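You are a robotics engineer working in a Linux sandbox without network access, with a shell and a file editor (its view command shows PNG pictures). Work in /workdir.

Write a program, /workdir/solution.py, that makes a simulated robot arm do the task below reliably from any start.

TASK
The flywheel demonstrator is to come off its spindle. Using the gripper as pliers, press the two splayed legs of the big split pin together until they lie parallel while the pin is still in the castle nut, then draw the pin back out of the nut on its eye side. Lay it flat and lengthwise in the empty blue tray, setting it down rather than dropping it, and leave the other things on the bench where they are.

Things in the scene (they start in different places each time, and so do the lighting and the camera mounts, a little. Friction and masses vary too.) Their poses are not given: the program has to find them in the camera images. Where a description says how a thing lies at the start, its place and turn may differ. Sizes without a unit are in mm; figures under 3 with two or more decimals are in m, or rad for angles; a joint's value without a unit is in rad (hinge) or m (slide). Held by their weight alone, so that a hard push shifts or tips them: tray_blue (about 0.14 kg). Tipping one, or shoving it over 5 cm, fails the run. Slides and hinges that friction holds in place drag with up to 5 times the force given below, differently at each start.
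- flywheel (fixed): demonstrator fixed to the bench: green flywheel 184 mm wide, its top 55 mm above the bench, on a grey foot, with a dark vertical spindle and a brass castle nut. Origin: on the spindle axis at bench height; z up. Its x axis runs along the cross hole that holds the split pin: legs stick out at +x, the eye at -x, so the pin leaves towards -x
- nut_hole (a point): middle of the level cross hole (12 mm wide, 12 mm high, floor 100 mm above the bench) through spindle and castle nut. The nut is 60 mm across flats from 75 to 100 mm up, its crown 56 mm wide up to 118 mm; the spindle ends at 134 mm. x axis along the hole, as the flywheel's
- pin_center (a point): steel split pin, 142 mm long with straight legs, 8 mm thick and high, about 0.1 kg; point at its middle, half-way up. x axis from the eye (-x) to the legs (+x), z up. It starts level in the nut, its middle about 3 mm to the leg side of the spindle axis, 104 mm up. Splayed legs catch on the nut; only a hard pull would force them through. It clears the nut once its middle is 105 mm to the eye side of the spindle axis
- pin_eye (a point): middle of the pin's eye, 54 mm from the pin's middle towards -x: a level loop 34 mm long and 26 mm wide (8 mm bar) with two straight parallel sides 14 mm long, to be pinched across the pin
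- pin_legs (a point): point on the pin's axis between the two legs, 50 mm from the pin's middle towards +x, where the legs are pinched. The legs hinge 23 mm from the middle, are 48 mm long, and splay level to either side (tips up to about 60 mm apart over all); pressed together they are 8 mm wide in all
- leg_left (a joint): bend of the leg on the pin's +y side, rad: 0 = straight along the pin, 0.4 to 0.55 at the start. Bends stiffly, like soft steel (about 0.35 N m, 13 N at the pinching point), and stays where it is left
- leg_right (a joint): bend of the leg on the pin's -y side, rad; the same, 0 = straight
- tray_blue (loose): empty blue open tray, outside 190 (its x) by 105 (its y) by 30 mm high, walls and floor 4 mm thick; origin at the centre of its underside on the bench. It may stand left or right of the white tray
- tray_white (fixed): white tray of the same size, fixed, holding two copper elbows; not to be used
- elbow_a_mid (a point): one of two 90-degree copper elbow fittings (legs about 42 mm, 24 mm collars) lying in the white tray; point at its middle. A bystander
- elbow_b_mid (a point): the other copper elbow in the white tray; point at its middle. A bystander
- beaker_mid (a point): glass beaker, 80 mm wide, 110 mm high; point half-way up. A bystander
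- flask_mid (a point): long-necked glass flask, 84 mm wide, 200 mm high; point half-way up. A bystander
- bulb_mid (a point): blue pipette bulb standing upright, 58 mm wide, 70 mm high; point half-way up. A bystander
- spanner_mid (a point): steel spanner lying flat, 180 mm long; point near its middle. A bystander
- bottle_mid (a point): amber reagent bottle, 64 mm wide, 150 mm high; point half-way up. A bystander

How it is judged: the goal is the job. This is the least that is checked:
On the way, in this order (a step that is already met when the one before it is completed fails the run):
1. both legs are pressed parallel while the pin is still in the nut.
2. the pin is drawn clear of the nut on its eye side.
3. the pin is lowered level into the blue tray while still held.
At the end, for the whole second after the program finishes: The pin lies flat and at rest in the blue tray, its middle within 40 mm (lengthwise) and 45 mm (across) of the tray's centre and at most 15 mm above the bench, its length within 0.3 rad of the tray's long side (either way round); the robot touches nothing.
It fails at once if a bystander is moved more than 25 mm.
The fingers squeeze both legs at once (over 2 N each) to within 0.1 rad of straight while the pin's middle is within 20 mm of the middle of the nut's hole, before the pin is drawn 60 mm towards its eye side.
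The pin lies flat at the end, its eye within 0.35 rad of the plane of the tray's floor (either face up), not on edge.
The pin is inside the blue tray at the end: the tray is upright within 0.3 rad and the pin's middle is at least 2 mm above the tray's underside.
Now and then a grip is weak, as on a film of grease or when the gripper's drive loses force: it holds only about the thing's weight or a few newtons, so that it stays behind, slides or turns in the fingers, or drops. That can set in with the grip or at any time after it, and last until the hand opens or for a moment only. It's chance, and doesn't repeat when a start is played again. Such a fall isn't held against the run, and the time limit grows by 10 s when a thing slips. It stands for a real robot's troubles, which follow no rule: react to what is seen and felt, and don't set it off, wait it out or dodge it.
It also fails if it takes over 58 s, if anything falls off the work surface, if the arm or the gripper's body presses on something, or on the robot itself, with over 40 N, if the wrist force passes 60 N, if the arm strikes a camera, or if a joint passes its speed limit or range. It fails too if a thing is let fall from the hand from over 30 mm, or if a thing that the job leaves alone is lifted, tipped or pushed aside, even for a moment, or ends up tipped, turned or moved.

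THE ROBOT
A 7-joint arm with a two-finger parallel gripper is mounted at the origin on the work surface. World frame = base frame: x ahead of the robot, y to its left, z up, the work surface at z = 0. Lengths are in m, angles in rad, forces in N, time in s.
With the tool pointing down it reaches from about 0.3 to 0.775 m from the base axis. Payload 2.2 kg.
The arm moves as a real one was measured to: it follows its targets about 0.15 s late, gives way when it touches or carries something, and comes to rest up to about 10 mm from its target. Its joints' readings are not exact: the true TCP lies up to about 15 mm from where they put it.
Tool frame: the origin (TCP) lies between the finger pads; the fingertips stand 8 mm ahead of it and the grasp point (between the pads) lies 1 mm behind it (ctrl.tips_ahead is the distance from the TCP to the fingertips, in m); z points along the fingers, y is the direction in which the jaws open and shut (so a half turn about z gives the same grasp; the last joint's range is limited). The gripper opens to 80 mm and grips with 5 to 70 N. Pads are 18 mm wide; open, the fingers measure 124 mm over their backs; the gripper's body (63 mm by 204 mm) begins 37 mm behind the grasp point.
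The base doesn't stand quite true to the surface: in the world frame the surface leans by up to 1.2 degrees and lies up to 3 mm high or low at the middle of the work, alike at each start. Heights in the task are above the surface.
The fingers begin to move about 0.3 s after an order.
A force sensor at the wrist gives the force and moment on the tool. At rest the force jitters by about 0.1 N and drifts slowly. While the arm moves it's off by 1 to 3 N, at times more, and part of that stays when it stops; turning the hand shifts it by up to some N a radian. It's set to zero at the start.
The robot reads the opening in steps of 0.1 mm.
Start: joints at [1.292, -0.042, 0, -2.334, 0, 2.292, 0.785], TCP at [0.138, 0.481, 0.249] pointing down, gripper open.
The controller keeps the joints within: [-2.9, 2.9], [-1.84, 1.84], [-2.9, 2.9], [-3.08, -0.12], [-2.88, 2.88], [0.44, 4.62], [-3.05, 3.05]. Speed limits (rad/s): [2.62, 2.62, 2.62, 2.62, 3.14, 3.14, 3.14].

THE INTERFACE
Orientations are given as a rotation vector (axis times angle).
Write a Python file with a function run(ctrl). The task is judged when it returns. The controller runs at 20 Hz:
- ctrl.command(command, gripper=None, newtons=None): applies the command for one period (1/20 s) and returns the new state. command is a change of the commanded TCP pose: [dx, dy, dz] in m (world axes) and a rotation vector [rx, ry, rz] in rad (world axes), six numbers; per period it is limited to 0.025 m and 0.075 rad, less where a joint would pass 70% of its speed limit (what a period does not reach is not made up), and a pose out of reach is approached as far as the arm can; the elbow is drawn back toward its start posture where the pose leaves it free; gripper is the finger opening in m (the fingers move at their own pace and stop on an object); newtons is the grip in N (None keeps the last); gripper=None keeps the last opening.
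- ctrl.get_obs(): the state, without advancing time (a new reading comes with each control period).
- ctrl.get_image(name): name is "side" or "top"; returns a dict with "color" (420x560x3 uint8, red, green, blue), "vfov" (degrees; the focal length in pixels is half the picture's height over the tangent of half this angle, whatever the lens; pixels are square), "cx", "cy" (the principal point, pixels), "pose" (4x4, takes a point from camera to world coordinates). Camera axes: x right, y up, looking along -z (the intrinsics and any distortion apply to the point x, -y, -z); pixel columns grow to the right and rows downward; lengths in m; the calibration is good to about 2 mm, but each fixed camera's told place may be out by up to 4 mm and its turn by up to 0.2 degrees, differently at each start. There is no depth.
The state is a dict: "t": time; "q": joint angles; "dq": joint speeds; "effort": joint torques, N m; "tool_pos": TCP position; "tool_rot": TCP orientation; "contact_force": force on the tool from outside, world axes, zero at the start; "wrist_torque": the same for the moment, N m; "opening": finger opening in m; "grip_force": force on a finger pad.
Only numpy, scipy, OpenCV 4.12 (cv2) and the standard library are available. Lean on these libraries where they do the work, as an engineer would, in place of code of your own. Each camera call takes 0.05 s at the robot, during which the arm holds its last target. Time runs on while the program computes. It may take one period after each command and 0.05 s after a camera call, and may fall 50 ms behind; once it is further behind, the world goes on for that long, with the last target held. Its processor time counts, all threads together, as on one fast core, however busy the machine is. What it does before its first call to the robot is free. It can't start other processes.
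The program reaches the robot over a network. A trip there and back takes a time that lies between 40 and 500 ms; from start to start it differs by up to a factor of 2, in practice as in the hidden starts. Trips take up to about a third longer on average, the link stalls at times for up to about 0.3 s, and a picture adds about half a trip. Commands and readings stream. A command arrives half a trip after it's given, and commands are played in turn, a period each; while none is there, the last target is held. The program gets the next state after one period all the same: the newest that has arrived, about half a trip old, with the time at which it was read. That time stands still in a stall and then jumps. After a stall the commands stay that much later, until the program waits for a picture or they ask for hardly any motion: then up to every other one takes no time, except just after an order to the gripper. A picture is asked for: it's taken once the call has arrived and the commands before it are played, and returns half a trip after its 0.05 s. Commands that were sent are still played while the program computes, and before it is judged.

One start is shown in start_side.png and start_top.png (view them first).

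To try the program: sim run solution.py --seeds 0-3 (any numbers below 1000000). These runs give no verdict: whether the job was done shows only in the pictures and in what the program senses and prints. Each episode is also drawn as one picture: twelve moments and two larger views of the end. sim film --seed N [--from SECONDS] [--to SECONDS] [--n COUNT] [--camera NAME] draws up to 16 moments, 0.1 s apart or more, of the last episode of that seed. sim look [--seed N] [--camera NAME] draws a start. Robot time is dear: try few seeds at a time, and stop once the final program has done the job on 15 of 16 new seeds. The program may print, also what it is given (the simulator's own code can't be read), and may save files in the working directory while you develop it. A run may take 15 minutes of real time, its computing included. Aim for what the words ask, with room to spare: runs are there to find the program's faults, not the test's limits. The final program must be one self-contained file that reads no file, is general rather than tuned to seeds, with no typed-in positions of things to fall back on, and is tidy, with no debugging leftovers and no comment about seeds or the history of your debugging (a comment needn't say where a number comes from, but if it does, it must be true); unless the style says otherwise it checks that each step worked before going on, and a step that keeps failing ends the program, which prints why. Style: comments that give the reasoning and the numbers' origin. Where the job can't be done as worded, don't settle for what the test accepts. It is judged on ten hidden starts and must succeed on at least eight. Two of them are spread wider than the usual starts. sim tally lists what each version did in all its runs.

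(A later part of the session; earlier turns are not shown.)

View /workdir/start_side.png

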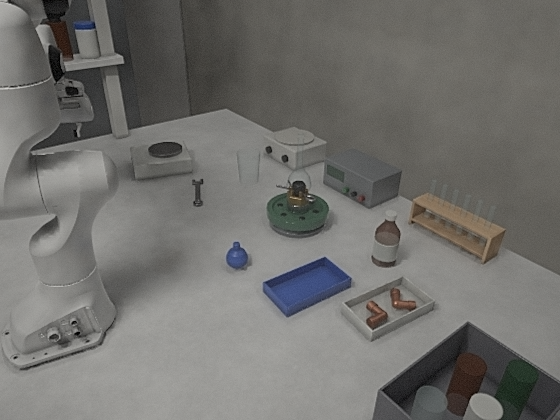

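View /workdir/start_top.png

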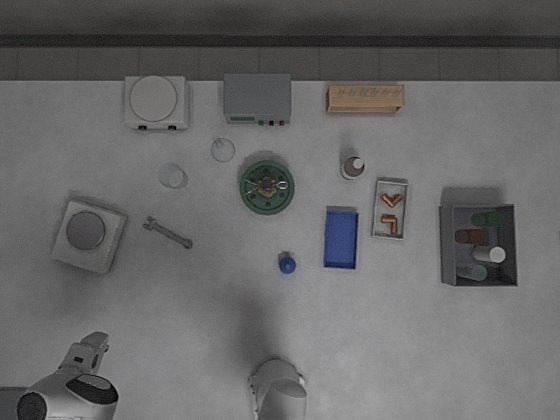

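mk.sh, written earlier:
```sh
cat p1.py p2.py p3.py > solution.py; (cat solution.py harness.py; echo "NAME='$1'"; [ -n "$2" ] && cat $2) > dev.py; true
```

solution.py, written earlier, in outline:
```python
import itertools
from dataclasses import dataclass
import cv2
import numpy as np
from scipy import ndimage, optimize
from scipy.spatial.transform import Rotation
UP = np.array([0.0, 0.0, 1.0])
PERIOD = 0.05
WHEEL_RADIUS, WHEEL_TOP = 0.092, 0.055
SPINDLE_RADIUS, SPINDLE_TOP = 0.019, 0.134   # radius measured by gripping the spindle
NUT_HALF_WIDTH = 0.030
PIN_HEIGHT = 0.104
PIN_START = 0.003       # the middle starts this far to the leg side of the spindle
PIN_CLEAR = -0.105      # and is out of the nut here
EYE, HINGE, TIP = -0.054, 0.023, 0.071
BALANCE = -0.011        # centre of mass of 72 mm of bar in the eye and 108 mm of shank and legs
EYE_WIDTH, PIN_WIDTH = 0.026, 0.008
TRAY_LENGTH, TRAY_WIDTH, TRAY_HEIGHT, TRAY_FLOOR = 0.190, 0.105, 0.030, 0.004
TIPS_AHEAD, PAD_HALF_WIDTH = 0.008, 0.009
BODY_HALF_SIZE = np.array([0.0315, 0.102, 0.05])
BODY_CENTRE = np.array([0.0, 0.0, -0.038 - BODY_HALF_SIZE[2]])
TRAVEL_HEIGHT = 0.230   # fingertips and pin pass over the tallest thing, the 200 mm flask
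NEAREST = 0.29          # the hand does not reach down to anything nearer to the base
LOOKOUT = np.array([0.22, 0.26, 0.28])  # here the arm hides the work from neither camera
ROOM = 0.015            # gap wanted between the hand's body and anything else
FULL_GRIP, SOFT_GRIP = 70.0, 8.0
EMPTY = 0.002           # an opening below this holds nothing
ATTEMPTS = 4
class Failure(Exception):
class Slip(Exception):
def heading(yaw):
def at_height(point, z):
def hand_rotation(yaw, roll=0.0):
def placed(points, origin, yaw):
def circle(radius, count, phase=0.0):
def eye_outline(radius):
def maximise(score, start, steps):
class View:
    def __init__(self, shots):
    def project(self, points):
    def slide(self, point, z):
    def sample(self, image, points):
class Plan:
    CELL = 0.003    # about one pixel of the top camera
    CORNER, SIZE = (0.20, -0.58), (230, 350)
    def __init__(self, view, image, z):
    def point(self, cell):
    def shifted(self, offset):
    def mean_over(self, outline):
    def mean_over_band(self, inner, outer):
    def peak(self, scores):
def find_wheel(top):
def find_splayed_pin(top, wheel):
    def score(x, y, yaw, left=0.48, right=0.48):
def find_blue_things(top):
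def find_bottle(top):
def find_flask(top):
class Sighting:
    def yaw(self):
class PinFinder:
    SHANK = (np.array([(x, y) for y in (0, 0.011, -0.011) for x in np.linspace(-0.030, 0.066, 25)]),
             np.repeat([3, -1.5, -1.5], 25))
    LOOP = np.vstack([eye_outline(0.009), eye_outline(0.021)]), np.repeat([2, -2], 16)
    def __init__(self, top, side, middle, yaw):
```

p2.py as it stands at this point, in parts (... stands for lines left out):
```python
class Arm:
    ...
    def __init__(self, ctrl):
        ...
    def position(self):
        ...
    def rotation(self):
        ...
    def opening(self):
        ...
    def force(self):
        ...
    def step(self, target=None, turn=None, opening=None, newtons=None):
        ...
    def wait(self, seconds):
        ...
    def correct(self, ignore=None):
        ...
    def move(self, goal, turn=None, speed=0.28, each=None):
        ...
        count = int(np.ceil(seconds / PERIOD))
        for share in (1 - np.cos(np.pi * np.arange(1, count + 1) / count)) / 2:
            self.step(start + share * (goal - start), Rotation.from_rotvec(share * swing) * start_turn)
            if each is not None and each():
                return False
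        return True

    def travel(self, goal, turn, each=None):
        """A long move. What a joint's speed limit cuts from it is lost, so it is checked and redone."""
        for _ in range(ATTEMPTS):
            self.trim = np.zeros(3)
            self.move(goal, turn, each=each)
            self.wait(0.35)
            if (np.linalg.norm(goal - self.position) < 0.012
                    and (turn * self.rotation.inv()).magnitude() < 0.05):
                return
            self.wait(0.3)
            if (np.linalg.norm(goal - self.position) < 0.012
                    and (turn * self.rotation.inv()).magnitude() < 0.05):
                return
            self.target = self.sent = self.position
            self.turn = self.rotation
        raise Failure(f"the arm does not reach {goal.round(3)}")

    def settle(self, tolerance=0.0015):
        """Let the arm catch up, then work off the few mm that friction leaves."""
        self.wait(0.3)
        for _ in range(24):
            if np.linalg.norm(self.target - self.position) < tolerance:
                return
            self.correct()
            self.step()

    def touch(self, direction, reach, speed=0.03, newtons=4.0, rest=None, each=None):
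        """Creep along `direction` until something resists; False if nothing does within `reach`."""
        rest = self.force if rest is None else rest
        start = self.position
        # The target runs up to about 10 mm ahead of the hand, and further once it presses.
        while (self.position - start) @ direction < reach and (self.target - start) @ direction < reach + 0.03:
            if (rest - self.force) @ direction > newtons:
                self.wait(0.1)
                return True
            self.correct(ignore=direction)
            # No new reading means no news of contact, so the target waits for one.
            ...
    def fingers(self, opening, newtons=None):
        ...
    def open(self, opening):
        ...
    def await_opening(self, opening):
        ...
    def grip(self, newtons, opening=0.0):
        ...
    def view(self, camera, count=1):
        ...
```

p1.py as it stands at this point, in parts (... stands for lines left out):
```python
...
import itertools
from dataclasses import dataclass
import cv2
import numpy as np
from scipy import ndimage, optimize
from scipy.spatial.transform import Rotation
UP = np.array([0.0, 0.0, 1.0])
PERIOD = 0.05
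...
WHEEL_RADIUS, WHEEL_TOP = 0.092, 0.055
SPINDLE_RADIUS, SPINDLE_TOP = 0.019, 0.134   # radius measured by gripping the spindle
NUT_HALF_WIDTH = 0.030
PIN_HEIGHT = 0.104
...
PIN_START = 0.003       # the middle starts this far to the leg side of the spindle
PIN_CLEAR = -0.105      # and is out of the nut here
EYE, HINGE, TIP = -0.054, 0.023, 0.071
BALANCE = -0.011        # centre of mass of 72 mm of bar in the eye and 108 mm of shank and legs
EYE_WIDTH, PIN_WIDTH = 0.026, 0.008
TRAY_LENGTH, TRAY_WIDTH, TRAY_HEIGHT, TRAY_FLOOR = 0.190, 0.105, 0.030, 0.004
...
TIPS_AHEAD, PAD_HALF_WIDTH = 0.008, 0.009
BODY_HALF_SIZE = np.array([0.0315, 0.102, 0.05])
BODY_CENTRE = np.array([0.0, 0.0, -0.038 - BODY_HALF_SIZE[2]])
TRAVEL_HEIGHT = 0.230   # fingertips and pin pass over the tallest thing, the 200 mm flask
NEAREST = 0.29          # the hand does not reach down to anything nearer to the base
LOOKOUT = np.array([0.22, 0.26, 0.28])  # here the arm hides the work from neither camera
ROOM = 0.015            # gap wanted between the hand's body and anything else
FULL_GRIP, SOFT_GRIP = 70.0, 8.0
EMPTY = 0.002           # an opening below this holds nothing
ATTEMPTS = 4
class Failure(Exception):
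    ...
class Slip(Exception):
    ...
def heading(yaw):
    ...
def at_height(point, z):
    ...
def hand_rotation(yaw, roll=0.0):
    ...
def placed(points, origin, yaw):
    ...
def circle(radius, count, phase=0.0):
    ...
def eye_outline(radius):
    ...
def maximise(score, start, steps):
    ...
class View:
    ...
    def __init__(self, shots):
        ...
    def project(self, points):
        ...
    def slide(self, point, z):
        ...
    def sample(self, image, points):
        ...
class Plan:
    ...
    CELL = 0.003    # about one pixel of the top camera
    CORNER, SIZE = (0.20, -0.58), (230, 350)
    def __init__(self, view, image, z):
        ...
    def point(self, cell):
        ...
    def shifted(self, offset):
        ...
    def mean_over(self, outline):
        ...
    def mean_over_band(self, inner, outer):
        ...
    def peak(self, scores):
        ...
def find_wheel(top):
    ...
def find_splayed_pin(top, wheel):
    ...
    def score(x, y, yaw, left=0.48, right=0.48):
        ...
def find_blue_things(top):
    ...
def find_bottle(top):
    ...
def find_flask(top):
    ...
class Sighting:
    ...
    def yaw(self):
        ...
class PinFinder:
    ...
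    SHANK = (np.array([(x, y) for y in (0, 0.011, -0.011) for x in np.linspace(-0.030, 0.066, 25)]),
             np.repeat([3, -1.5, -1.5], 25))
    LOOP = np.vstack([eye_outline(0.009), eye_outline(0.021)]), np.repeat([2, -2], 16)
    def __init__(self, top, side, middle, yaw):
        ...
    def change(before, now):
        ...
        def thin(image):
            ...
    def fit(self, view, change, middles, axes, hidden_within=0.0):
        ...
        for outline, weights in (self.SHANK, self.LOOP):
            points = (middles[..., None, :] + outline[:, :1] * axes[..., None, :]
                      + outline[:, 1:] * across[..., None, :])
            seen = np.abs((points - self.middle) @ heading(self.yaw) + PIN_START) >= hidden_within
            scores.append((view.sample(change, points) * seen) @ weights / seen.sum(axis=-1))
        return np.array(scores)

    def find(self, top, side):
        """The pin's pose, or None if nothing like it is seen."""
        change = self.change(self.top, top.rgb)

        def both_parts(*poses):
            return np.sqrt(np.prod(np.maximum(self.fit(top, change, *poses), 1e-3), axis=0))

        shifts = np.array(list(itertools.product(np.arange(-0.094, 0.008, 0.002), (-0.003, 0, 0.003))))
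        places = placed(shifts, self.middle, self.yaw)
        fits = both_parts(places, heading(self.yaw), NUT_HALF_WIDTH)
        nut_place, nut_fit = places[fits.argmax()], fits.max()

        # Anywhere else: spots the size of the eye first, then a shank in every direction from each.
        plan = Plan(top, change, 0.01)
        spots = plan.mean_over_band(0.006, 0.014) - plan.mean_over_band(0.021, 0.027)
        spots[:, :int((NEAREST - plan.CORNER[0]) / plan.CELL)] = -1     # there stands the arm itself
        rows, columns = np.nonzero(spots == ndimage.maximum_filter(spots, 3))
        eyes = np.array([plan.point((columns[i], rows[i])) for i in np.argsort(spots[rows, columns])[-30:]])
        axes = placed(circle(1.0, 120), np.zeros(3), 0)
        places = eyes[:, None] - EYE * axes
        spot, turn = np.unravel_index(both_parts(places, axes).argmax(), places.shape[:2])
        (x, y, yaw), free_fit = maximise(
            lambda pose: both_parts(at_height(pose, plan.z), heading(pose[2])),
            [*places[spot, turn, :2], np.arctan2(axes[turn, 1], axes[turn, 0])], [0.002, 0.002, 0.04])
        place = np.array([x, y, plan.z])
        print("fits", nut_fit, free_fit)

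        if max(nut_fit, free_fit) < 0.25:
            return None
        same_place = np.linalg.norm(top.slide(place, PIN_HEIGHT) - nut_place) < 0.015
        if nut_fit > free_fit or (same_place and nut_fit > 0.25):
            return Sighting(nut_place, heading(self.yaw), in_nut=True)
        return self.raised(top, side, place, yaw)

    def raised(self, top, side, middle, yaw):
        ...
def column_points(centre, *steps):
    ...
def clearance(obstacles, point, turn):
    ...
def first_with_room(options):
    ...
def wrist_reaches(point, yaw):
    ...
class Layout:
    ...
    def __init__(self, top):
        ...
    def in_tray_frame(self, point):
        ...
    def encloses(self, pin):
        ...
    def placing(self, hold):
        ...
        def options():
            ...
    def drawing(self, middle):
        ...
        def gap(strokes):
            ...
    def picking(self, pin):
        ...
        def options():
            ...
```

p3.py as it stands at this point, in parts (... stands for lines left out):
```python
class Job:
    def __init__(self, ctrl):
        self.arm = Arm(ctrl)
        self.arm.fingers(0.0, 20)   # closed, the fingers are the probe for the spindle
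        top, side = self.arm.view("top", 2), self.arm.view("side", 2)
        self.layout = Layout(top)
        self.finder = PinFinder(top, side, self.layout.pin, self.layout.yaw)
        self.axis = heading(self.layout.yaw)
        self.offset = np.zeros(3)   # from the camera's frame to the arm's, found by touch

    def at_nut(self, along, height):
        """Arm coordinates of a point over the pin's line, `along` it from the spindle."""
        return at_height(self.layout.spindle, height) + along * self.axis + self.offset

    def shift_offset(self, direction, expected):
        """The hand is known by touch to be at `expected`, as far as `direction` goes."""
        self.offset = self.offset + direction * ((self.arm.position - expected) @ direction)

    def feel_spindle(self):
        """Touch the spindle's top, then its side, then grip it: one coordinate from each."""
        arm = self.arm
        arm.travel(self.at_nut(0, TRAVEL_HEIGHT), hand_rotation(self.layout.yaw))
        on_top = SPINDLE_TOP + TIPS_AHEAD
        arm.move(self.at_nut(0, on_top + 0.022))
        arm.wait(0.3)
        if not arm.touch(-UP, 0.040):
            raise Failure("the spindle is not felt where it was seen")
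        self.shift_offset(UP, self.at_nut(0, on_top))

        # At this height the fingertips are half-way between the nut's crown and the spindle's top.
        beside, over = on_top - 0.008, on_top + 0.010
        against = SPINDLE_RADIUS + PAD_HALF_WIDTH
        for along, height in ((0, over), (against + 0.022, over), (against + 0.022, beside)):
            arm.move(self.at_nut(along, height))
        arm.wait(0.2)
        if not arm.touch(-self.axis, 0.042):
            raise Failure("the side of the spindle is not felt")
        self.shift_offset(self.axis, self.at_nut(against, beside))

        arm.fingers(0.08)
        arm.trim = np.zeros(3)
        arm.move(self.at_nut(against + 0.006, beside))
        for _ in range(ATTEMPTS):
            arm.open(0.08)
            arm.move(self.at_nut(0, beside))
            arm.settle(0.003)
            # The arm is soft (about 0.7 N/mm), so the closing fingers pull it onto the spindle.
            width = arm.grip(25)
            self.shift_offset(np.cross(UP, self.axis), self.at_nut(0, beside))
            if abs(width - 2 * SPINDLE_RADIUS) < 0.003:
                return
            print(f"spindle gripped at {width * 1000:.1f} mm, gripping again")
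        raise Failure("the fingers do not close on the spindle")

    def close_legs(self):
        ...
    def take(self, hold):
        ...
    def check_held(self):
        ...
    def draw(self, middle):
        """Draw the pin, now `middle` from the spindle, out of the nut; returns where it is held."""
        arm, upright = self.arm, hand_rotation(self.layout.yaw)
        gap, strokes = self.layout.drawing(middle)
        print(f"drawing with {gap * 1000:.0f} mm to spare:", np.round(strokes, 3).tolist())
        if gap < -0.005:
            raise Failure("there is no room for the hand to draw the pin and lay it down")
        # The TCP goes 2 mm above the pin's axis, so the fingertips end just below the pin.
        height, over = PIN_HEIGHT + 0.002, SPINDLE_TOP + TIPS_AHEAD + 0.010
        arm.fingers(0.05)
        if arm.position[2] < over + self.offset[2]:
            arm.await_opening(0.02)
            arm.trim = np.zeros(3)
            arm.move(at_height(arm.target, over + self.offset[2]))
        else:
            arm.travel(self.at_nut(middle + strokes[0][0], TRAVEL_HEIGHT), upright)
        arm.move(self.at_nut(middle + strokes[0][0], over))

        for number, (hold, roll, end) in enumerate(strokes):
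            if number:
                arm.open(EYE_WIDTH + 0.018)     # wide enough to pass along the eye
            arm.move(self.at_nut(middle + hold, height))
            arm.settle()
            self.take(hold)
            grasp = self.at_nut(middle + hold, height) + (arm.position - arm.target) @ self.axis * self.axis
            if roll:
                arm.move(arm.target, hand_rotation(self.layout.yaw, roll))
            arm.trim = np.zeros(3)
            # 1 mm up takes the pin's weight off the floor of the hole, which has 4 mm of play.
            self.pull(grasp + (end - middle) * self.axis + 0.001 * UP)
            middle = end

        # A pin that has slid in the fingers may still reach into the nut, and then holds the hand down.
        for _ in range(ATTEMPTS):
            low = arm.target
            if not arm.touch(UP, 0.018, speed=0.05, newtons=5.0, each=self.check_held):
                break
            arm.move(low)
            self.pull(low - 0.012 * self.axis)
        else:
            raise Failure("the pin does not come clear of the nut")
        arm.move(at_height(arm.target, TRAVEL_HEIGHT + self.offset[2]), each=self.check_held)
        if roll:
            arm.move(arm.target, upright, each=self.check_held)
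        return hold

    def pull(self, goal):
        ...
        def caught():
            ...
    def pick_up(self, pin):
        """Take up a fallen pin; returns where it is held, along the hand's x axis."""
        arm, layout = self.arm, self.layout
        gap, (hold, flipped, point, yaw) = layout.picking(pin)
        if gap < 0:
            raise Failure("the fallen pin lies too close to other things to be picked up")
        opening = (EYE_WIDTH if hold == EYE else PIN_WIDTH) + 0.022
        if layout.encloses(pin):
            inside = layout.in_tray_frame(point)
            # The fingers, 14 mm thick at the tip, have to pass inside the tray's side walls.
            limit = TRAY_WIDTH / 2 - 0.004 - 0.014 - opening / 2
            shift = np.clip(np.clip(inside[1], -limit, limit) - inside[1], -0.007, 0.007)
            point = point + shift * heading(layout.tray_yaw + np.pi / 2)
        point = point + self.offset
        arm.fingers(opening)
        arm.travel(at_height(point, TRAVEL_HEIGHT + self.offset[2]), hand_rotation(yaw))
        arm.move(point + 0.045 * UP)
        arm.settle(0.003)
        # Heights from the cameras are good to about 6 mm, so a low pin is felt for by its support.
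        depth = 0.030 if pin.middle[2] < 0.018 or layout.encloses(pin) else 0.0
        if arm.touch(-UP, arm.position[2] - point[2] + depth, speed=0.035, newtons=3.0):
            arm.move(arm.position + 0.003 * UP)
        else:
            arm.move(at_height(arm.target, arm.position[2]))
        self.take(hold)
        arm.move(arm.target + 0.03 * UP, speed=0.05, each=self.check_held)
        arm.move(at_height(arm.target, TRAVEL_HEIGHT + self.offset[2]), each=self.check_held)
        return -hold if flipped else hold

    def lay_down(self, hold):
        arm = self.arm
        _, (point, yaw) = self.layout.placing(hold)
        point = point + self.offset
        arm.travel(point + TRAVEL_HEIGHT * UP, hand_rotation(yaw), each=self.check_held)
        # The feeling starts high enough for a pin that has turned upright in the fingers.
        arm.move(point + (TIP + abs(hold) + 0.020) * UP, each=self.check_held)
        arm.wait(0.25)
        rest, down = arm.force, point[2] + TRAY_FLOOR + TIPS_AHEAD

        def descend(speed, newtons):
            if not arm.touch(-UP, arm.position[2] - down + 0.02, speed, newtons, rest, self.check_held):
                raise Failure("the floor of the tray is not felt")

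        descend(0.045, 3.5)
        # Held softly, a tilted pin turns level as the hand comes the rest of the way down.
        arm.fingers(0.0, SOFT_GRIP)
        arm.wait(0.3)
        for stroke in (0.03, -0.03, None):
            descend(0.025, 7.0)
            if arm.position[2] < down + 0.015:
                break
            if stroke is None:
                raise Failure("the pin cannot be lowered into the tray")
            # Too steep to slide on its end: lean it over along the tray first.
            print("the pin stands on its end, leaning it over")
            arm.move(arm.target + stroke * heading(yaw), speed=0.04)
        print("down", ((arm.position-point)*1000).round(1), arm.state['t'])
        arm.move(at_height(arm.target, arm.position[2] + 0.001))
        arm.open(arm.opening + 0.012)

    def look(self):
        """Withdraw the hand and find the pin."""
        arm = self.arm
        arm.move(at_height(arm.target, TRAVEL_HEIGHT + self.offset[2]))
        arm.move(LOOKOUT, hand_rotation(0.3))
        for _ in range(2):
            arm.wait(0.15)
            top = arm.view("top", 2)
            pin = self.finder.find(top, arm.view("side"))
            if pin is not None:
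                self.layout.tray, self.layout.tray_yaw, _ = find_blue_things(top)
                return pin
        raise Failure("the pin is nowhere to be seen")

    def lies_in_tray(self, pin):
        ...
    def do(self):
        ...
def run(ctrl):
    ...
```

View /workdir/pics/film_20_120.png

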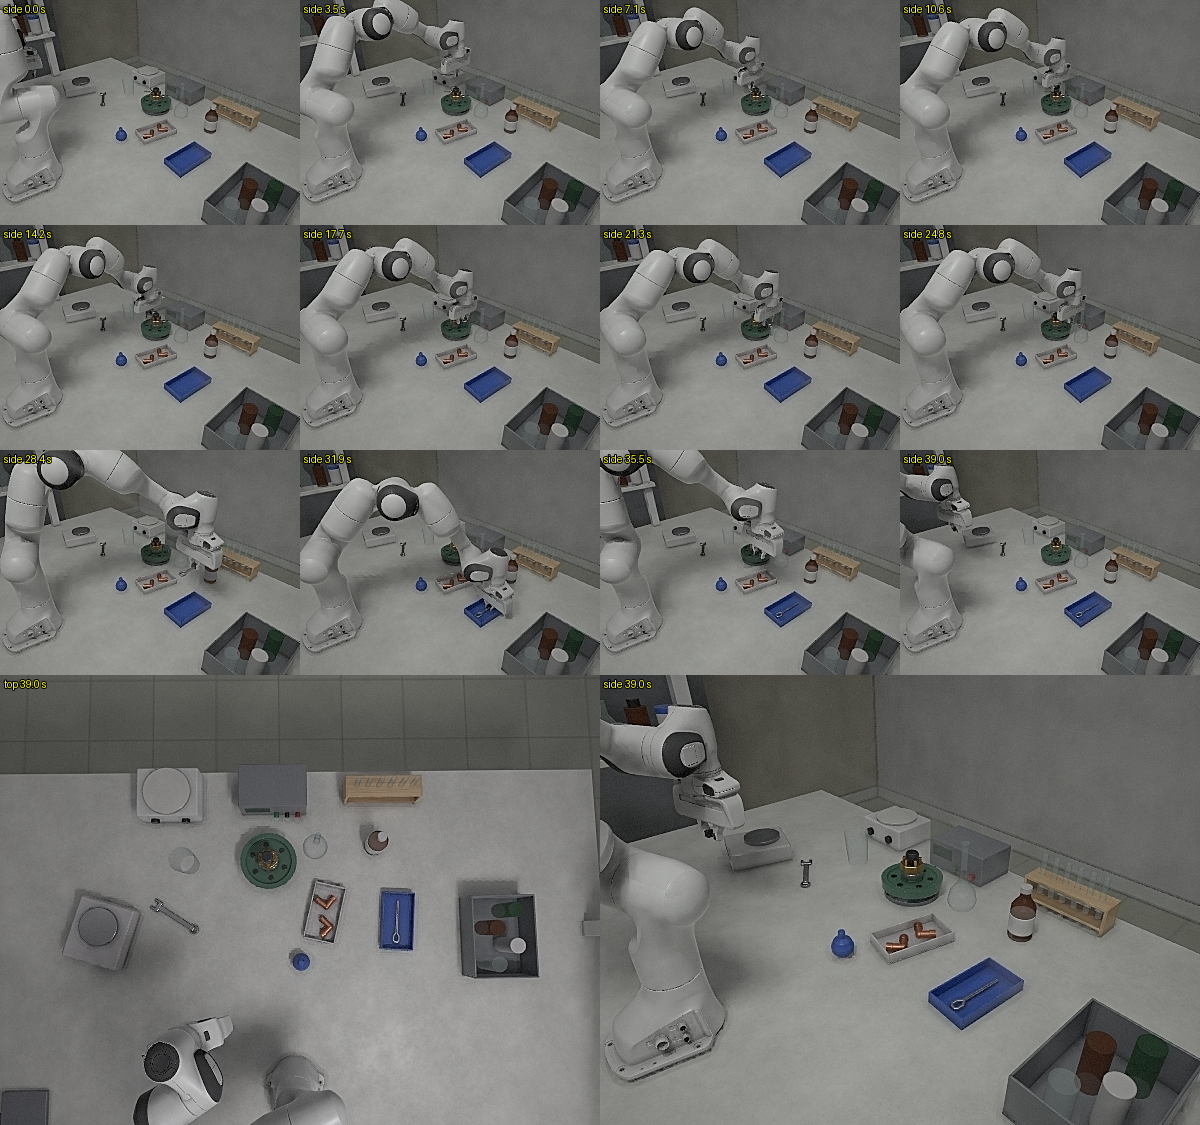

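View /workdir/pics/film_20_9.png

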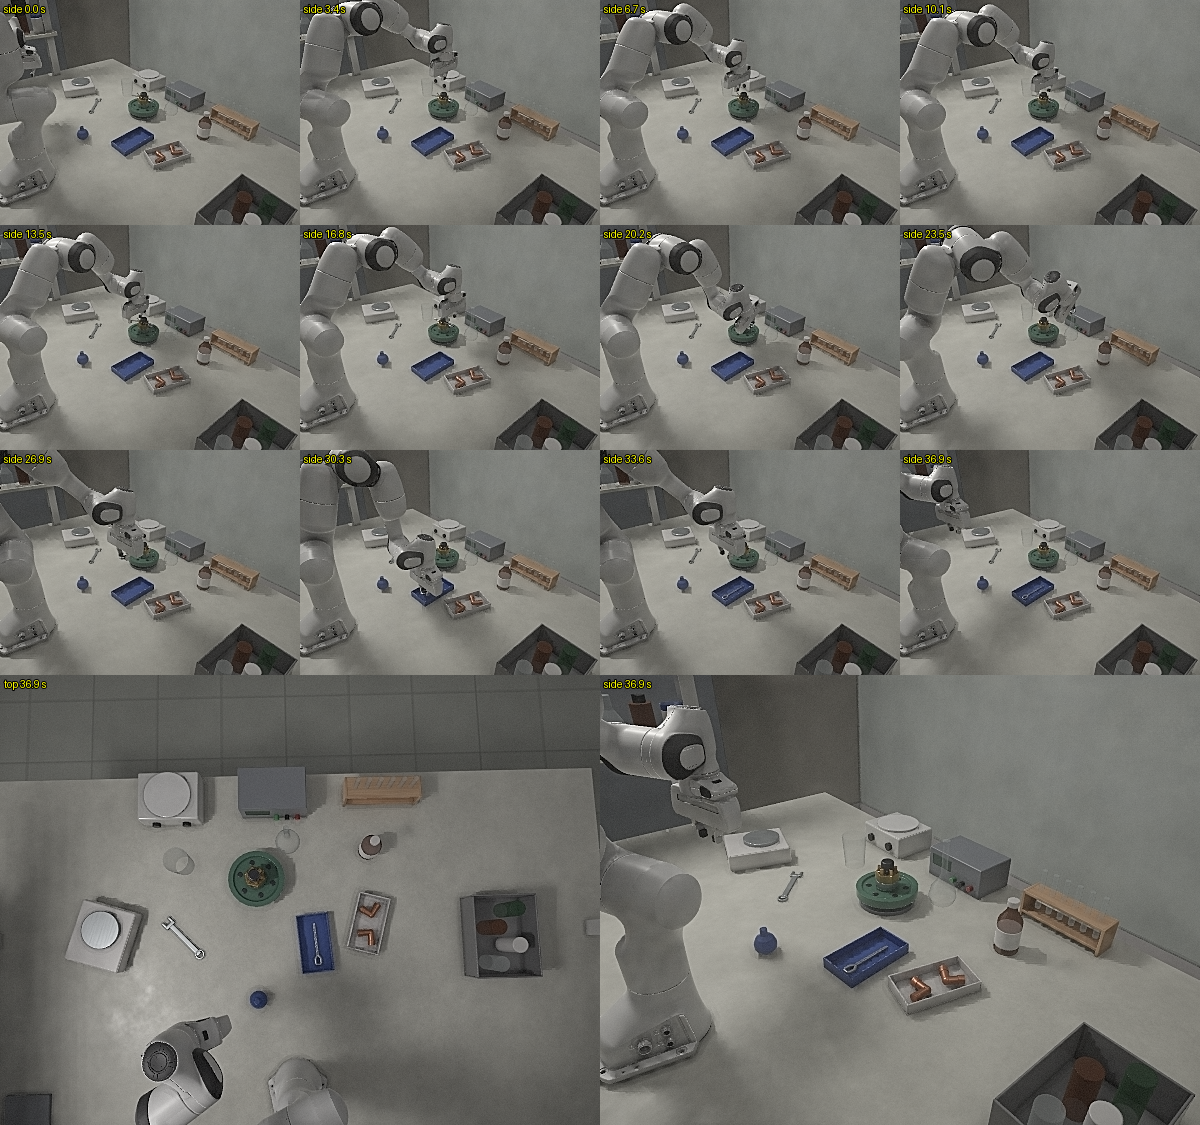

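```bash
cd /workdir; python3 - <<'E'
def rep(s,a,b):
    assert a in s,a
    return s.replace(a,b)
s=open('p2.py').read()
a=s.index('    def travel(');b=s.index('    def settle(')
s=s[:a]+'''    def travel(self, goal, turn, each=None):
        """A long move. What a joint's speed limit cuts from it is lost, so it is checked and redone."""
        for _ in range(ATTEMPTS):
            self.trim = np.zeros(3)
            self.move(goal, turn, each=each)
            end = self.state["t"] + 0.8
            while self.state["t"] < end:
                self.step()
                # Friction alone was seen to leave less than this.
                if (np.linalg.norm(goal - self.position) < 0.010
                        and (turn * self.rotation.inv()).magnitude() < 0.045):
                    return
            self.target = self.sent = self.position
            self.turn = self.rotation
        raise Failure(f"the arm does not reach {goal.round(3)}")

    def hoist(self, z, gap, each=None):
        """Straight up or down, past things that are `gap` away.

        At full speed the joints' unequal lag was seen to swing the hand 20 mm aside, so in a
        narrow place it goes slowly and steers.
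        """
        def steer():
            self.correct(ignore=UP)
            return each is not None and each()

        if gap > 0.040:
            self.move(at_height(self.target, z), each=each)
        else:
            self.move(at_height(self.target, z), speed=0.08, each=steer)

'''+s[b:]
open('p2.py','w').write(s)

s=open('p1.py').read()
s=rep(s,'''    def find(self, top, side):
        """The pin's pose, or None if nothing like it is seen."""''','''    def find(self, top, side, last):
        """The pin's pose, or None if nothing like it is seen. It was last held at `last`."""''')
s=rep(s,'''        spot, turn = np.unravel_index(both_parts(places, axes).argmax(), places.shape[:2])
''','''        fits = both_parts(places, axes) - 0.5 * np.linalg.norm((places - last)[..., :2], axis=-1)
        spot, turn = np.unravel_index(fits.argmax(), fits.shape)
''')
open('p1.py','w').write(s)

s=open('p3.py').read()
s=rep(s,'''        self.offset = np.zeros(3)   #''','''        self.offset = np.zeros(3)   #''')
s=rep(s,'''    def feel_spindle(self):''','''    def rise(self, each=None):
        """Straight up to where the hand may travel."""
        gap = clearance(self.layout.obstacles, self.arm.position - self.offset, self.arm.rotation)
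        self.arm.hoist(TRAVEL_HEIGHT + self.offset[2], gap, each)

    def feel_spindle(self):''')
s=rep(s,'''        arm.move(at_height(arm.target, TRAVEL_HEIGHT + self.offset[2]), each=self.check_held)
        if roll:''','''        self.rise(self.check_held)
        if roll:''')
s=rep(s,'''        arm.move(point + 0.045 * UP)
''','''        arm.hoist(point[2] + 0.045, gap)
''')
s=rep(s,'''        arm.move(at_height(arm.target, TRAVEL_HEIGHT + self.offset[2]), each=self.check_held)
''','''        self.rise(self.check_held)
''')
s=rep(s,"        _, (point, yaw) = self.layout.placing(hold)\n","        gap, (point, yaw) = self.layout.placing(hold)\n")
s=rep(s,"arm.move(point + (TIP + abs(hold) + 0.020) * UP, each=self.check_held)","arm.hoist(point[2] + TIP + abs(hold) + 0.020, gap, self.check_held)")
s=rep(s,'''        arm.move(at_height(arm.target, TRAVEL_HEIGHT + self.offset[2]))
''','''        last = arm.position - self.offset
        self.rise()
''')
s=rep(s,'''top, arm.view("side"))''','''top, arm.view("side"), last)''')
s=rep(s,'''        arm.open(arm.opening + 0.012)
''','''        arm.open(arm.opening + 0.012)
        arm.move(arm.target + TRAY_HEIGHT * UP, speed=0.06)
''')
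open('p3.py','w').write(s)
E
cat > f1.py <<'E'

def FAULT(s,g,n):
    if g is not None:s.g=g
    key=int(s.S[0]*1000)%4
    if not hasattr(s,'f'):
        z=s.o['tool_pos'][2]
        go=[s.t=='draw.rise' and s.n[s.t]>2, s.t=='lay_d' and s.n[s.t]>14, s.t=='lay_d' and s.n[s.t]>42, s.t=='draw.pull' and s.n[s.t]==WHEN][KEY(s)]
        if go:s.f=0;print('FAULT',KEY(s),s.o['t']);return .035,n
    else:
        s.f+=1
        if s.f==6:return s.g,n
    return g,n
WHEN=2
def KEY(s):return {602:0,542:1,563:2,413:3}[min((602,542,563,413),key=lambda k:abs(k-s.S[0]*1000))]
E
sh mk.sh b f1.py; sim run dev.py --seeds 4,7,8,11
```

```text
seed 4: ran (30.35 s, 0.26 s of it while the program computed)
  peaks (forces smoothed over 0.04 s; joint_speed as a share of its limit): {'wrist_N': 20.0, 'joint_speed': 0.41}
  printed:
    offset [ 6.3 -1.8  8.1]
    legs pressed to 6.7 mm with 31 N
    drawing with 80 mm to spare: [[-0.054, 0.0, -0.035], [-0.011, 0.0, -0.115]]
    FAULT 0 25.375
    26.5 s: the pin has left the fingers
    fits 0.14637943757370145 0.737840267807506
    the pin is lying at [0.532 0.069 0.003] [-0.81  0.58 -0.06]
    stopped: the fallen pin lies too close to other things to be picked up
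    /workdir/log/b_0.602_0.183.pkl
seed 7: ran (49.61 s, 0.44 s of it while the program computed)
  peaks (forces smoothed over 0.04 s; joint_speed as a share of its limit): {'wrist_N': 17.42, 'joint_speed': 0.36}
  printed:
    offset [ 6.1 -0.4  6.4]
    legs pressed to 6.6 mm with 25 N
    drawing with 87 mm to spare: [[-0.054, 0.0, -0.035], [-0.011, 0.0, -0.115]]
    FAULT 1 25.8583
    27.0 s: the pin has left the fingers
    fits 0.15397239392399792 0.5291005002916549
    the pin is lying at [ 0.556 -0.187  0.019] [ 0.82 -0.57 -0.06]
    down [ 1.2 -0.7 15.4] 43.075
    fits 0.09720381010483017 0.7318292393943392
    in tray [ 0.01   0.002  0.01  -0.045  0.   ]
    done after 48.2 s: the pin lies in the blue tray
    /workdir/log/b_0.541_0.112.pkl
seed 8: ran (56.14 s, 0.42 s of it while the program computed)
  peaks (forces smoothed over 0.04 s; joint_speed as a share of its limit): {'wrist_N': 13.94, 'joint_speed': 0.69}
  printed:
    offset [ 3.8 -2.4  7.2]
    legs pressed to 6.7 mm with 32 N
    drawing with 87 mm to spare: [[-0.054, 0.0, -0.035], [-0.011, 0.0, -0.115]]
    FAULT 2 26.8833
    27.9 s: the pin has left the fingers
    fits 0.17148953144503057 0.47436523206433656
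    the pin is lying at [ 0.553 -0.423  0.03 ] [ 0.56 -0.8   0.22]
    grip of only 18 N, gripping again
    down [ 0.9 -0.7 14.6] 49.1333
    fits 0.1461817821950086 0.6784009370648456
    in tray [ 4.000e-03  1.000e-03  4.000e-03  3.139e+00 -3.200e-02]
    done after 54.7 s: the pin lies in the blue tray
    /workdir/log/b_0.562_0.218.pkl
seed 11: ran (37.59 s, 0.29 s of it while the program computed)
  peaks (forces smoothed over 0.04 s; joint_speed as a share of its limit): {'wrist_N': 20.04, 'joint_speed': 0.37}
  printed:
    offset [11.   2.2  3.5]
    legs pressed to 6.7 mm with 30 N
    drawing with 74 mm to spare: [[-0.054, 0.0, -0.035], [-0.011, 0.0, -0.115]]
    FAULT 3 18.175
    down [ 0.9 -1.5 14.8] 30.825
    fits 0.1036008064686103 0.7119981791261104
    in tray [ 0.016  0.007  0.012 -0.017  0.032]
    done after 36.2 s: the pin lies in the blue tray
    /workdir/log/b_0.411_0.186.pkl
seed 4 drawn, picture: /workdir/pics/film_24_4.png
seed 7 drawn, picture: /workdir/pics/film_24_7.png
seed 8 drawn, picture: /workdir/pics/film_24_8.png
seed 11 drawn, picture: /workdir/pics/film_24_11.png
4 run
```

```bash
cd /workdir; cat > looks.py <<'E'
import sys,pickle
from solution import *
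R=[]
for f in sys.argv[1:]:
    l,S,y,ims=pickle.load(open(f,'rb'));V=[View([i[2] for i in ims[:2]]),View([i[2] for i in ims[2:4]])]
    L=Layout(V[0]);F=PinFinder(*V,L.pin,L.yaw);rest=[i for i in ims[4:] if i[0]=='look']
    for k in range(0,len(rest),3):
        T=View([i[2] for i in rest[k:k+2]]);Sd=View([rest[k+2][2]]);p=F.find(T,Sd,L.tray)
        for v in (T,Sd):
            c=v.project(p.middle if p else L.tray);im=cv2.resize(np.clip(cv2.getRectSubPix(v.rgb.astype('u1'),(110,110),tuple(c))*1.5,0,255).astype('u1'),None,fx=4,fy=4,interpolation=cv2.INTER_CUBIC)
            if p:
                for a in(EYE,TIP):cv2.drawMarker(im,tuple(((v.project(p.middle+a*p.axis)-c)*4+219.5).astype(int)),(255,0,0),0,8)
            R.append(im)
while len(R)%4:R.append(R[0]*0)
cv2.imwrite('z.png',np.vstack([np.hstack(R[i:i+4]) for i in range(0,len(R),4)])[...,::-1])
E
python3 looks.py log/b_*; sim tally | tail -2
```

View /workdir/z.png

```text
fits 0.1036008064686103 0.7119981791261104
fits 0.15397239392399792 0.5291005002916549
fits 0.09720381010483017 0.7318292393943392
fits 0.17148953144503057 0.47436523206433656
fits 0.1461817821950086 0.6784009370648456
fits 0.14637943757370145 0.737840267807506
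version 6, dev.py: 4 runs, on seeds 4,7-8,11; peak wrist force 20 N, highest fall 172 mm, largest shift of a thing to be left alone 0 mm
The program as it stands hasn't run.
```

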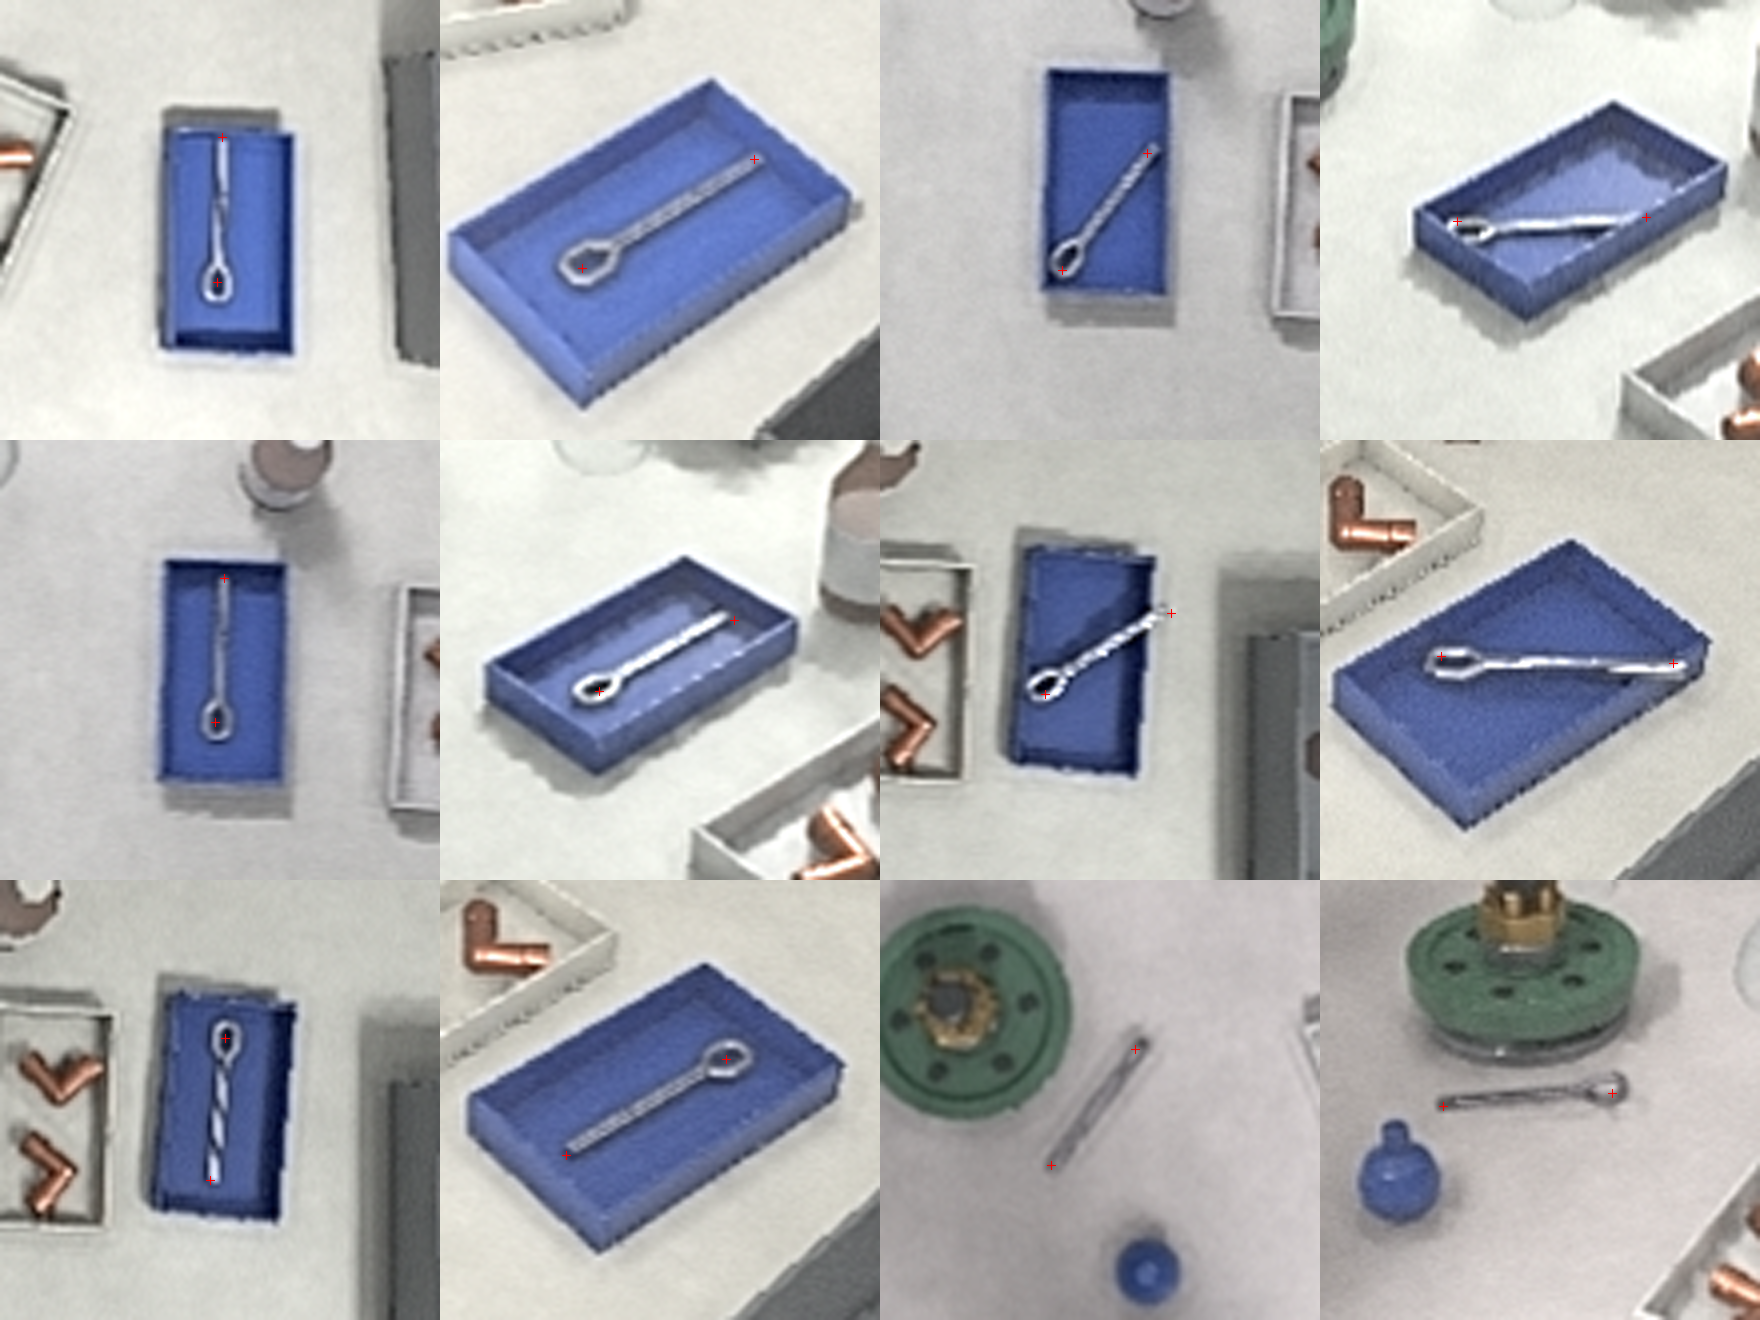

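```bash
cd /workdir; sh mk.sh c; sim run dev.py --seeds 200-211 | grep -v 'drawn\|printed\|offset\|fits'; sim tally | tail -2
cat > weak.py <<'E'
import sys,pickle,numpy as np
for f in sys.argv[1:]:
    l=pickle.load(open(f,'rb'))[0];out=[];last=None
    for t,p,R,o in l:
        if t.split('.')[0] in('draw','lay_d','pick_') and o['grip_force']>0 or t=='lay_d':
            k=(round(o['grip_force']/25),round(o['opening']*500))
            if k!=last:out.append('%s@%.1f:%.0fN/%.1f'%(t,o['t'],o['grip_force'],o['opening']*1e3))
            last=k
    print(f,*out)
E
python3 weak.py log/c_*
```

```text
seed 200: ran (38.68 s, 0.57 s of it while the program computed)
  peaks (forces smoothed over 0.04 s; joint_speed as a share of its limit): {'wrist_N': 20.48, 'joint_speed': 0.37}
    legs pressed to 6.7 mm with 30 N
    drawing with 83 mm to spare: [[-0.054, 0.0, -0.035], [-0.011, 0.0, -0.115]]
    down [ 0.5 -0.8 11.4] 31.25
    in tray [-0.001  0.002  0.018 -0.021  0.   ]
    done after 37.1 s: the pin lies in the blue tray
    /workdir/log/c_0.543_0.106.pkl
seed 201: ran (39.62 s, 0.29 s of it while the program computed)
  peaks (forces smoothed over 0.04 s; joint_speed as a share of its limit): {'wrist_N': 19.41, 'joint_speed': 0.4}
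    legs pressed to 6.7 mm with 29 N
    drawing with 84 mm to spare: [[-0.054, 0.0, -0.035], [-0.011, 0.0, -0.115]]
    down [ 0.5 -0.8 15.2] 32.4667
    in tray [-0.001  0.006  0.012  0.004  0.032]
    done after 38.2 s: the pin lies in the blue tray
    /workdir/log/c_0.488_0.222.pkl
seed 202: ran (39.93 s, 0.97 s of it while the program computed)
  peaks (forces smoothed over 0.04 s; joint_speed as a share of its limit): {'wrist_N': 16.31, 'joint_speed': 0.41}
    legs pressed to 6.7 mm with 29 N
    drawing with 18 mm to spare: [[-0.054, 0.0, -0.035], [-0.011, 0.0, -0.115]]
    down [ 1.1 -0.2 11.8] 32.0583
    in tray [-0.008 -0.016  0.008  3.11  -0.032]
    done after 38.0 s: the pin lies in the blue tray
    /workdir/log/c_0.531_0.131.pkl
seed 203: ran (38.55 s, 0.92 s of it while the program computed)
  peaks (forces smoothed over 0.04 s; joint_speed as a share of its limit): {'wrist_N': 19.58, 'joint_speed': 0.35}
    legs pressed to 6.7 mm with 28 N
    drawing with 72 mm to spare: [[-0.054, 0.0, -0.035], [-0.011, 0.0, -0.115]]
    down [ 0.9 -0.7 12. ] 31.325
    in tray [-0.003  0.002  0.004 -0.002 -0.032]
    done after 36.6 s: the pin lies in the blue tray
    /workdir/log/c_0.523_0.073.pkl
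seed 204: ran (39.7 s, 0.89 s of it while the program computed)
  peaks (forces smoothed over 0.04 s; joint_speed as a share of its limit): {'wrist_N': 17.3, 'joint_speed': 0.35}
    legs pressed to 6.6 mm with 25 N
    drawing with 19 mm to spare: [[-0.054, 0.0, -0.035], [-0.011, 0.0, -0.115]]
    down [ 1.4 -0.6 11. ] 32.0667
    in tray [-0.005 -0.004  0.014  0.007  0.   ]
    done after 38.1 s: the pin lies in the blue tray
    /workdir/log/c_0.502_0.068.pkl
seed 205: ran (40.28 s, 0.83 s of it while the program computed)
  peaks (forces smoothed over 0.04 s; joint_speed as a share of its limit): {'wrist_N': 17.1, 'joint_speed': 0.37}
    legs pressed to 6.6 mm with 26 N
    drawing with 15 mm to spare: [[-0.054, 0.0, -0.035], [-0.011, 0.0, -0.115]]
    down [ 1.2 -0.4 12.1] 32.5583
    in tray [-0.006 -0.011  0.012 -0.162  0.032]
    done after 38.8 s: the pin lies in the blue tray
    /workdir/log/c_0.558_0.035.pkl
seed 206: ran (39.87 s, 0.57 s of it while the program computed)
  peaks (forces smoothed over 0.04 s; joint_speed as a share of its limit): {'wrist_N': 18.0, 'joint_speed': 0.37}
    legs pressed to 6.7 mm with 29 N
    drawing with 26 mm to spare: [[-0.054, 0.0, -0.035], [-0.011, 0.0, -0.115]]
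    down [ 1.2 -0.4  7.9] 32.525
    in tray [-0.004 -0.002  0.004 -0.007  0.032]
    done after 38.4 s: the pin lies in the blue tray
    /workdir/log/c_0.593_0.108.pkl
seed 207: ran (38.73 s, 0.75 s of it while the program computed)
  peaks (forces smoothed over 0.04 s; joint_speed as a share of its limit): {'wrist_N': 22.18, 'joint_speed': 0.38}
    legs pressed to 6.6 mm with 27 N
    drawing with 36 mm to spare: [[-0.054, 0.0, -0.035], [-0.011, 0.0, -0.115]]
    down [ 1.  -0.2 13.9] 32.325
    in tray [-0.008  0.006  0.014  3.051  0.   ]
    done after 37.1 s: the pin lies in the blue tray
    /workdir/log/c_0.470_0.121.pkl
seed 208: ran (40.99 s, 0.49 s of it while the program computed)
  peaks (forces smoothed over 0.04 s; joint_speed as a share of its limit): {'wrist_N': 14.41, 'joint_speed': 0.38}
    legs pressed to 6.8 mm with 33 N
    drawing with 24 mm to spare: [[-0.054, 0.0, -0.035], [-0.011, 0.0, -0.115]]
    down [ 0.9 -0.6 11.4] 32.7417
    in tray [-0.004 -0.001  0.012 -0.014  0.032]
    done after 39.3 s: the pin lies in the blue tray
    /workdir/log/c_0.675_0.013.pkl
seed 209: ran (38.36 s, 0.69 s of it while the program computed)
  peaks (forces smoothed over 0.04 s; joint_speed as a share of its limit): {'wrist_N': 14.11, 'joint_speed': 0.36}
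    legs pressed to 6.7 mm with 30 N
    drawing with 63 mm to spare: [[-0.054, 0.0, -0.035], [-0.011, 0.0, -0.115]]
    down [ 0.9 -1.2 10.3] 31.1083
    in tray [-0.001  0.003  0.01  -0.019  0.   ]
    done after 36.6 s: the pin lies in the blue tray
    /workdir/log/c_0.644_0.166.pkl
seed 210: ran (37.62 s, 0.38 s of it while the program computed)
  peaks (forces smoothed over 0.04 s; joint_speed as a share of its limit): {'wrist_N': 19.65, 'joint_speed': 0.44}
    legs pressed to 6.6 mm with 25 N
    drawing with 87 mm to spare: [[-0.054, 0.0, -0.035], [-0.011, 0.0, -0.115]]
    down [ 1.  -0.6 10.7] 31.2833
    in tray [-0.002  0.004  0.021 -0.043  0.064]
    done after 36.2 s: the pin lies in the blue tray
    /workdir/log/c_0.536_0.211.pkl
seed 211: ran (39.55 s, 0.52 s of it while the program computed)
  peaks (forces smoothed over 0.04 s; joint_speed as a share of its limit): {'wrist_N': 17.03, 'joint_speed': 0.37}
    legs pressed to 6.7 mm with 29 N
    drawing with 37 mm to spare: [[-0.054, 0.0, -0.035], [-0.011, 0.0, -0.115]]
    down [ 1.9 -0.8  6.5] 33.0833
    in tray [-0.006 -0.     0.01  -0.033  0.   ]
    done after 37.9 s: the pin lies in the blue tray
    /workdir/log/c_0.669_0.015.pkl
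12 run
version 7, dev.py: 12 runs, on seeds 200-211; peak wrist force 22 N, highest fall 0 mm, largest shift of a thing to be left alone 0 mm
The program as it stands hasn't run.
log/c_0.470_0.121.pkl draw@15.2:27N/6.6 draw@15.5:5N/7.9 draw.take@18.8:3N/26.1 draw.take@18.8:70N/24.9 draw@20.2:1N/26.3 draw.take@22.6:0N/10.0 draw.take@22.6:70N/7.3 lay_d@32.0:16N/7.9 lay_d@32.7:12N/7.9 lay_d@33.1:0N/11.9 lay_d@33.2:0N/16.3 lay_d@33.2:0N/18.6 lay_d@33.3:0N/19.5
log/c_0.488_0.222.pkl draw@16.0:29N/6.7 draw.take@19.6:0N/28.5 draw.take@19.7:70N/25.0 draw.take@19.7:70N/24.9 draw@21.0:38N/25.2 draw.take@23.5:29N/7.6 draw.take@23.6:70N/7.2 lay_d@32.1:12N/7.8 lay_d@32.2:15N/7.9 lay_d@32.8:12N/7.9 lay_d@33.2:0N/10.7 lay_d@33.3:0N/14.8 lay_d@33.3:0N/18.1 lay_d@33.4:0N/19.3
log/c_0.502_0.068.pkl draw@15.5:25N/6.6 draw.take@19.0:70N/24.8 draw@20.3:38N/24.9 draw.take@22.7:29N/7.7 draw.take@22.8:70N/7.2 lay_d@31.6:12N/7.8 lay_d@31.7:15N/7.9 lay_d@32.4:11N/7.9 lay_d@32.8:0N/10.7 lay_d@32.8:0N/14.8 lay_d@32.9:0N/18.1 lay_d@32.9:0N/19.3
log/c_0.523_0.073.pkl draw@15.5:28N/6.7 draw@15.9:4N/7.9 draw.take@19.1:0N/31.0 draw.take@19.2:2N/26.1 draw.take@19.2:70N/24.9 draw@20.6:1N/26.2 draw.take@23.0:70N/7.2 lay_d@30.9:16N/7.9 lay_d@31.6:12N/7.9 lay_d@32.0:0N/9.1 lay_d@32.1:0N/12.7 lay_d@32.1:0N/16.9 lay_d@32.2:0N/18.8 lay_d@32.2:0N/19.6
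log/c_0.531_0.131.pkl draw@15.0:29N/6.7 draw.take@18.7:70N/24.9 draw@20.0:38N/25.1 draw.take@22.2:28N/7.6 draw.take@22.3:70N/7.2 lay_d@31.7:11N/7.8 lay_d@32.7:0N/10.7 lay_d@32.8:0N/14.8 lay_d@32.8:0N/18.1 lay_d@32.9:0N/19.3
log/c_0.536_0.211.pkl draw@15.0:25N/6.6 draw@15.3:0N/8.3 draw.take@18.5:0N/30.2 draw.take@18.5:44N/25.4 draw.take@18.6:70N/24.9 draw.take@22.2:70N/7.2 lay_d@30.9:13N/7.9 lay_d@31.6:11N/7.9 lay_d@32.0:0N/9.6 lay_d@32.0:0N/13.4 lay_d@32.1:0N/17.4 lay_d@32.1:0N/19.1
log/c_0.543_0.106.pkl draw@15.2:30N/6.7 draw@15.6:5N/8.0 draw.take@18.8:0N/31.0 draw.take@18.9:4N/26.1 draw.take@18.9:70N/25.0 draw@20.2:0N/26.3 draw.take@22.6:70N/7.2 lay_d@31.0:12N/7.9 lay_d@31.1:19N/7.9 lay_d@31.8:11N/7.9 lay_d@32.2:0N/10.7 lay_d@32.2:0N/14.8 lay_d@32.3:0N/18.1 lay_d@32.4:0N/19.3
log/c_0.558_0.035.pkl draw@15.9:26N/6.6 draw.take@19.4:0N/28.5 draw.take@19.5:70N/25.0 draw.take@19.5:70N/24.9 draw@20.8:38N/25.1 draw.take@23.3:30N/7.7 draw.take@23.4:70N/7.2 lay_d@32.2:12N/7.8 lay_d@32.2:13N/7.9 lay_d@32.8:12N/7.9 lay_d@33.2:0N/10.7 lay_d@33.3:0N/14.8 lay_d@33.3:0N/18.1 lay_d@33.4:0N/19.3
log/c_0.593_0.108.pkl draw@15.6:29N/6.7 draw@15.9:5N/7.9 draw.take@19.2:2N/26.1 draw.take@19.2:70N/25.0 draw@20.6:1N/26.3 draw.take@23.0:1N/10.0 draw.take@23.0:70N/7.2 lay_d@32.2:17N/7.9 lay_d@32.9:10N/7.9 lay_d@33.2:0N/9.1 lay_d@33.3:0N/12.7 lay_d@33.3:0N/16.9 lay_d@33.4:0N/18.8 lay_d@33.4:0N/19.6
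log/c_0.644_0.166.pkl draw@15.2:30N/6.7 draw.take@18.8:70N/25.1 draw.take@22.5:0N/8.3 draw.take@22.6:70N/7.2 lay_d@30.7:14N/7.9 lay_d@31.4:11N/7.9 lay_d@31.8:0N/10.1 lay_d@31.8:0N/14.1 lay_d@31.9:0N/17.8 lay_d@31.9:0N/19.2
log/c_0.669_0.015.pkl draw@15.0:29N/6.7 draw.take@19.0:70N/25.0 draw.take@19.0:70N/24.9 draw@20.3:38N/25.2 draw.take@23.2:28N/7.6 draw.take@23.3:70N/7.2 lay_d@32.6:14N/7.8 lay_d@33.3:12N/7.9 lay_d@33.8:0N/10.7 lay_d@33.9:0N/14.8 lay_d@33.9:0N/18.1 lay_d@34.0:0N/19.3
log/c_0.675_0.013.pkl draw@15.1:33N/6.8 draw.take@19.4:0N/29.4 draw.take@19.4:70N/25.1 draw.take@23.0:0N/8.3 draw.take@23.0:70N/7.2 lay_d@32.3:13N/7.9 lay_d@32.9:12N/7.9 lay_d@33.4:0N/10.1 lay_d@33.4:0N/14.1 lay_d@33.5:0N/17.8 lay_d@33.5:0N/19.2
```

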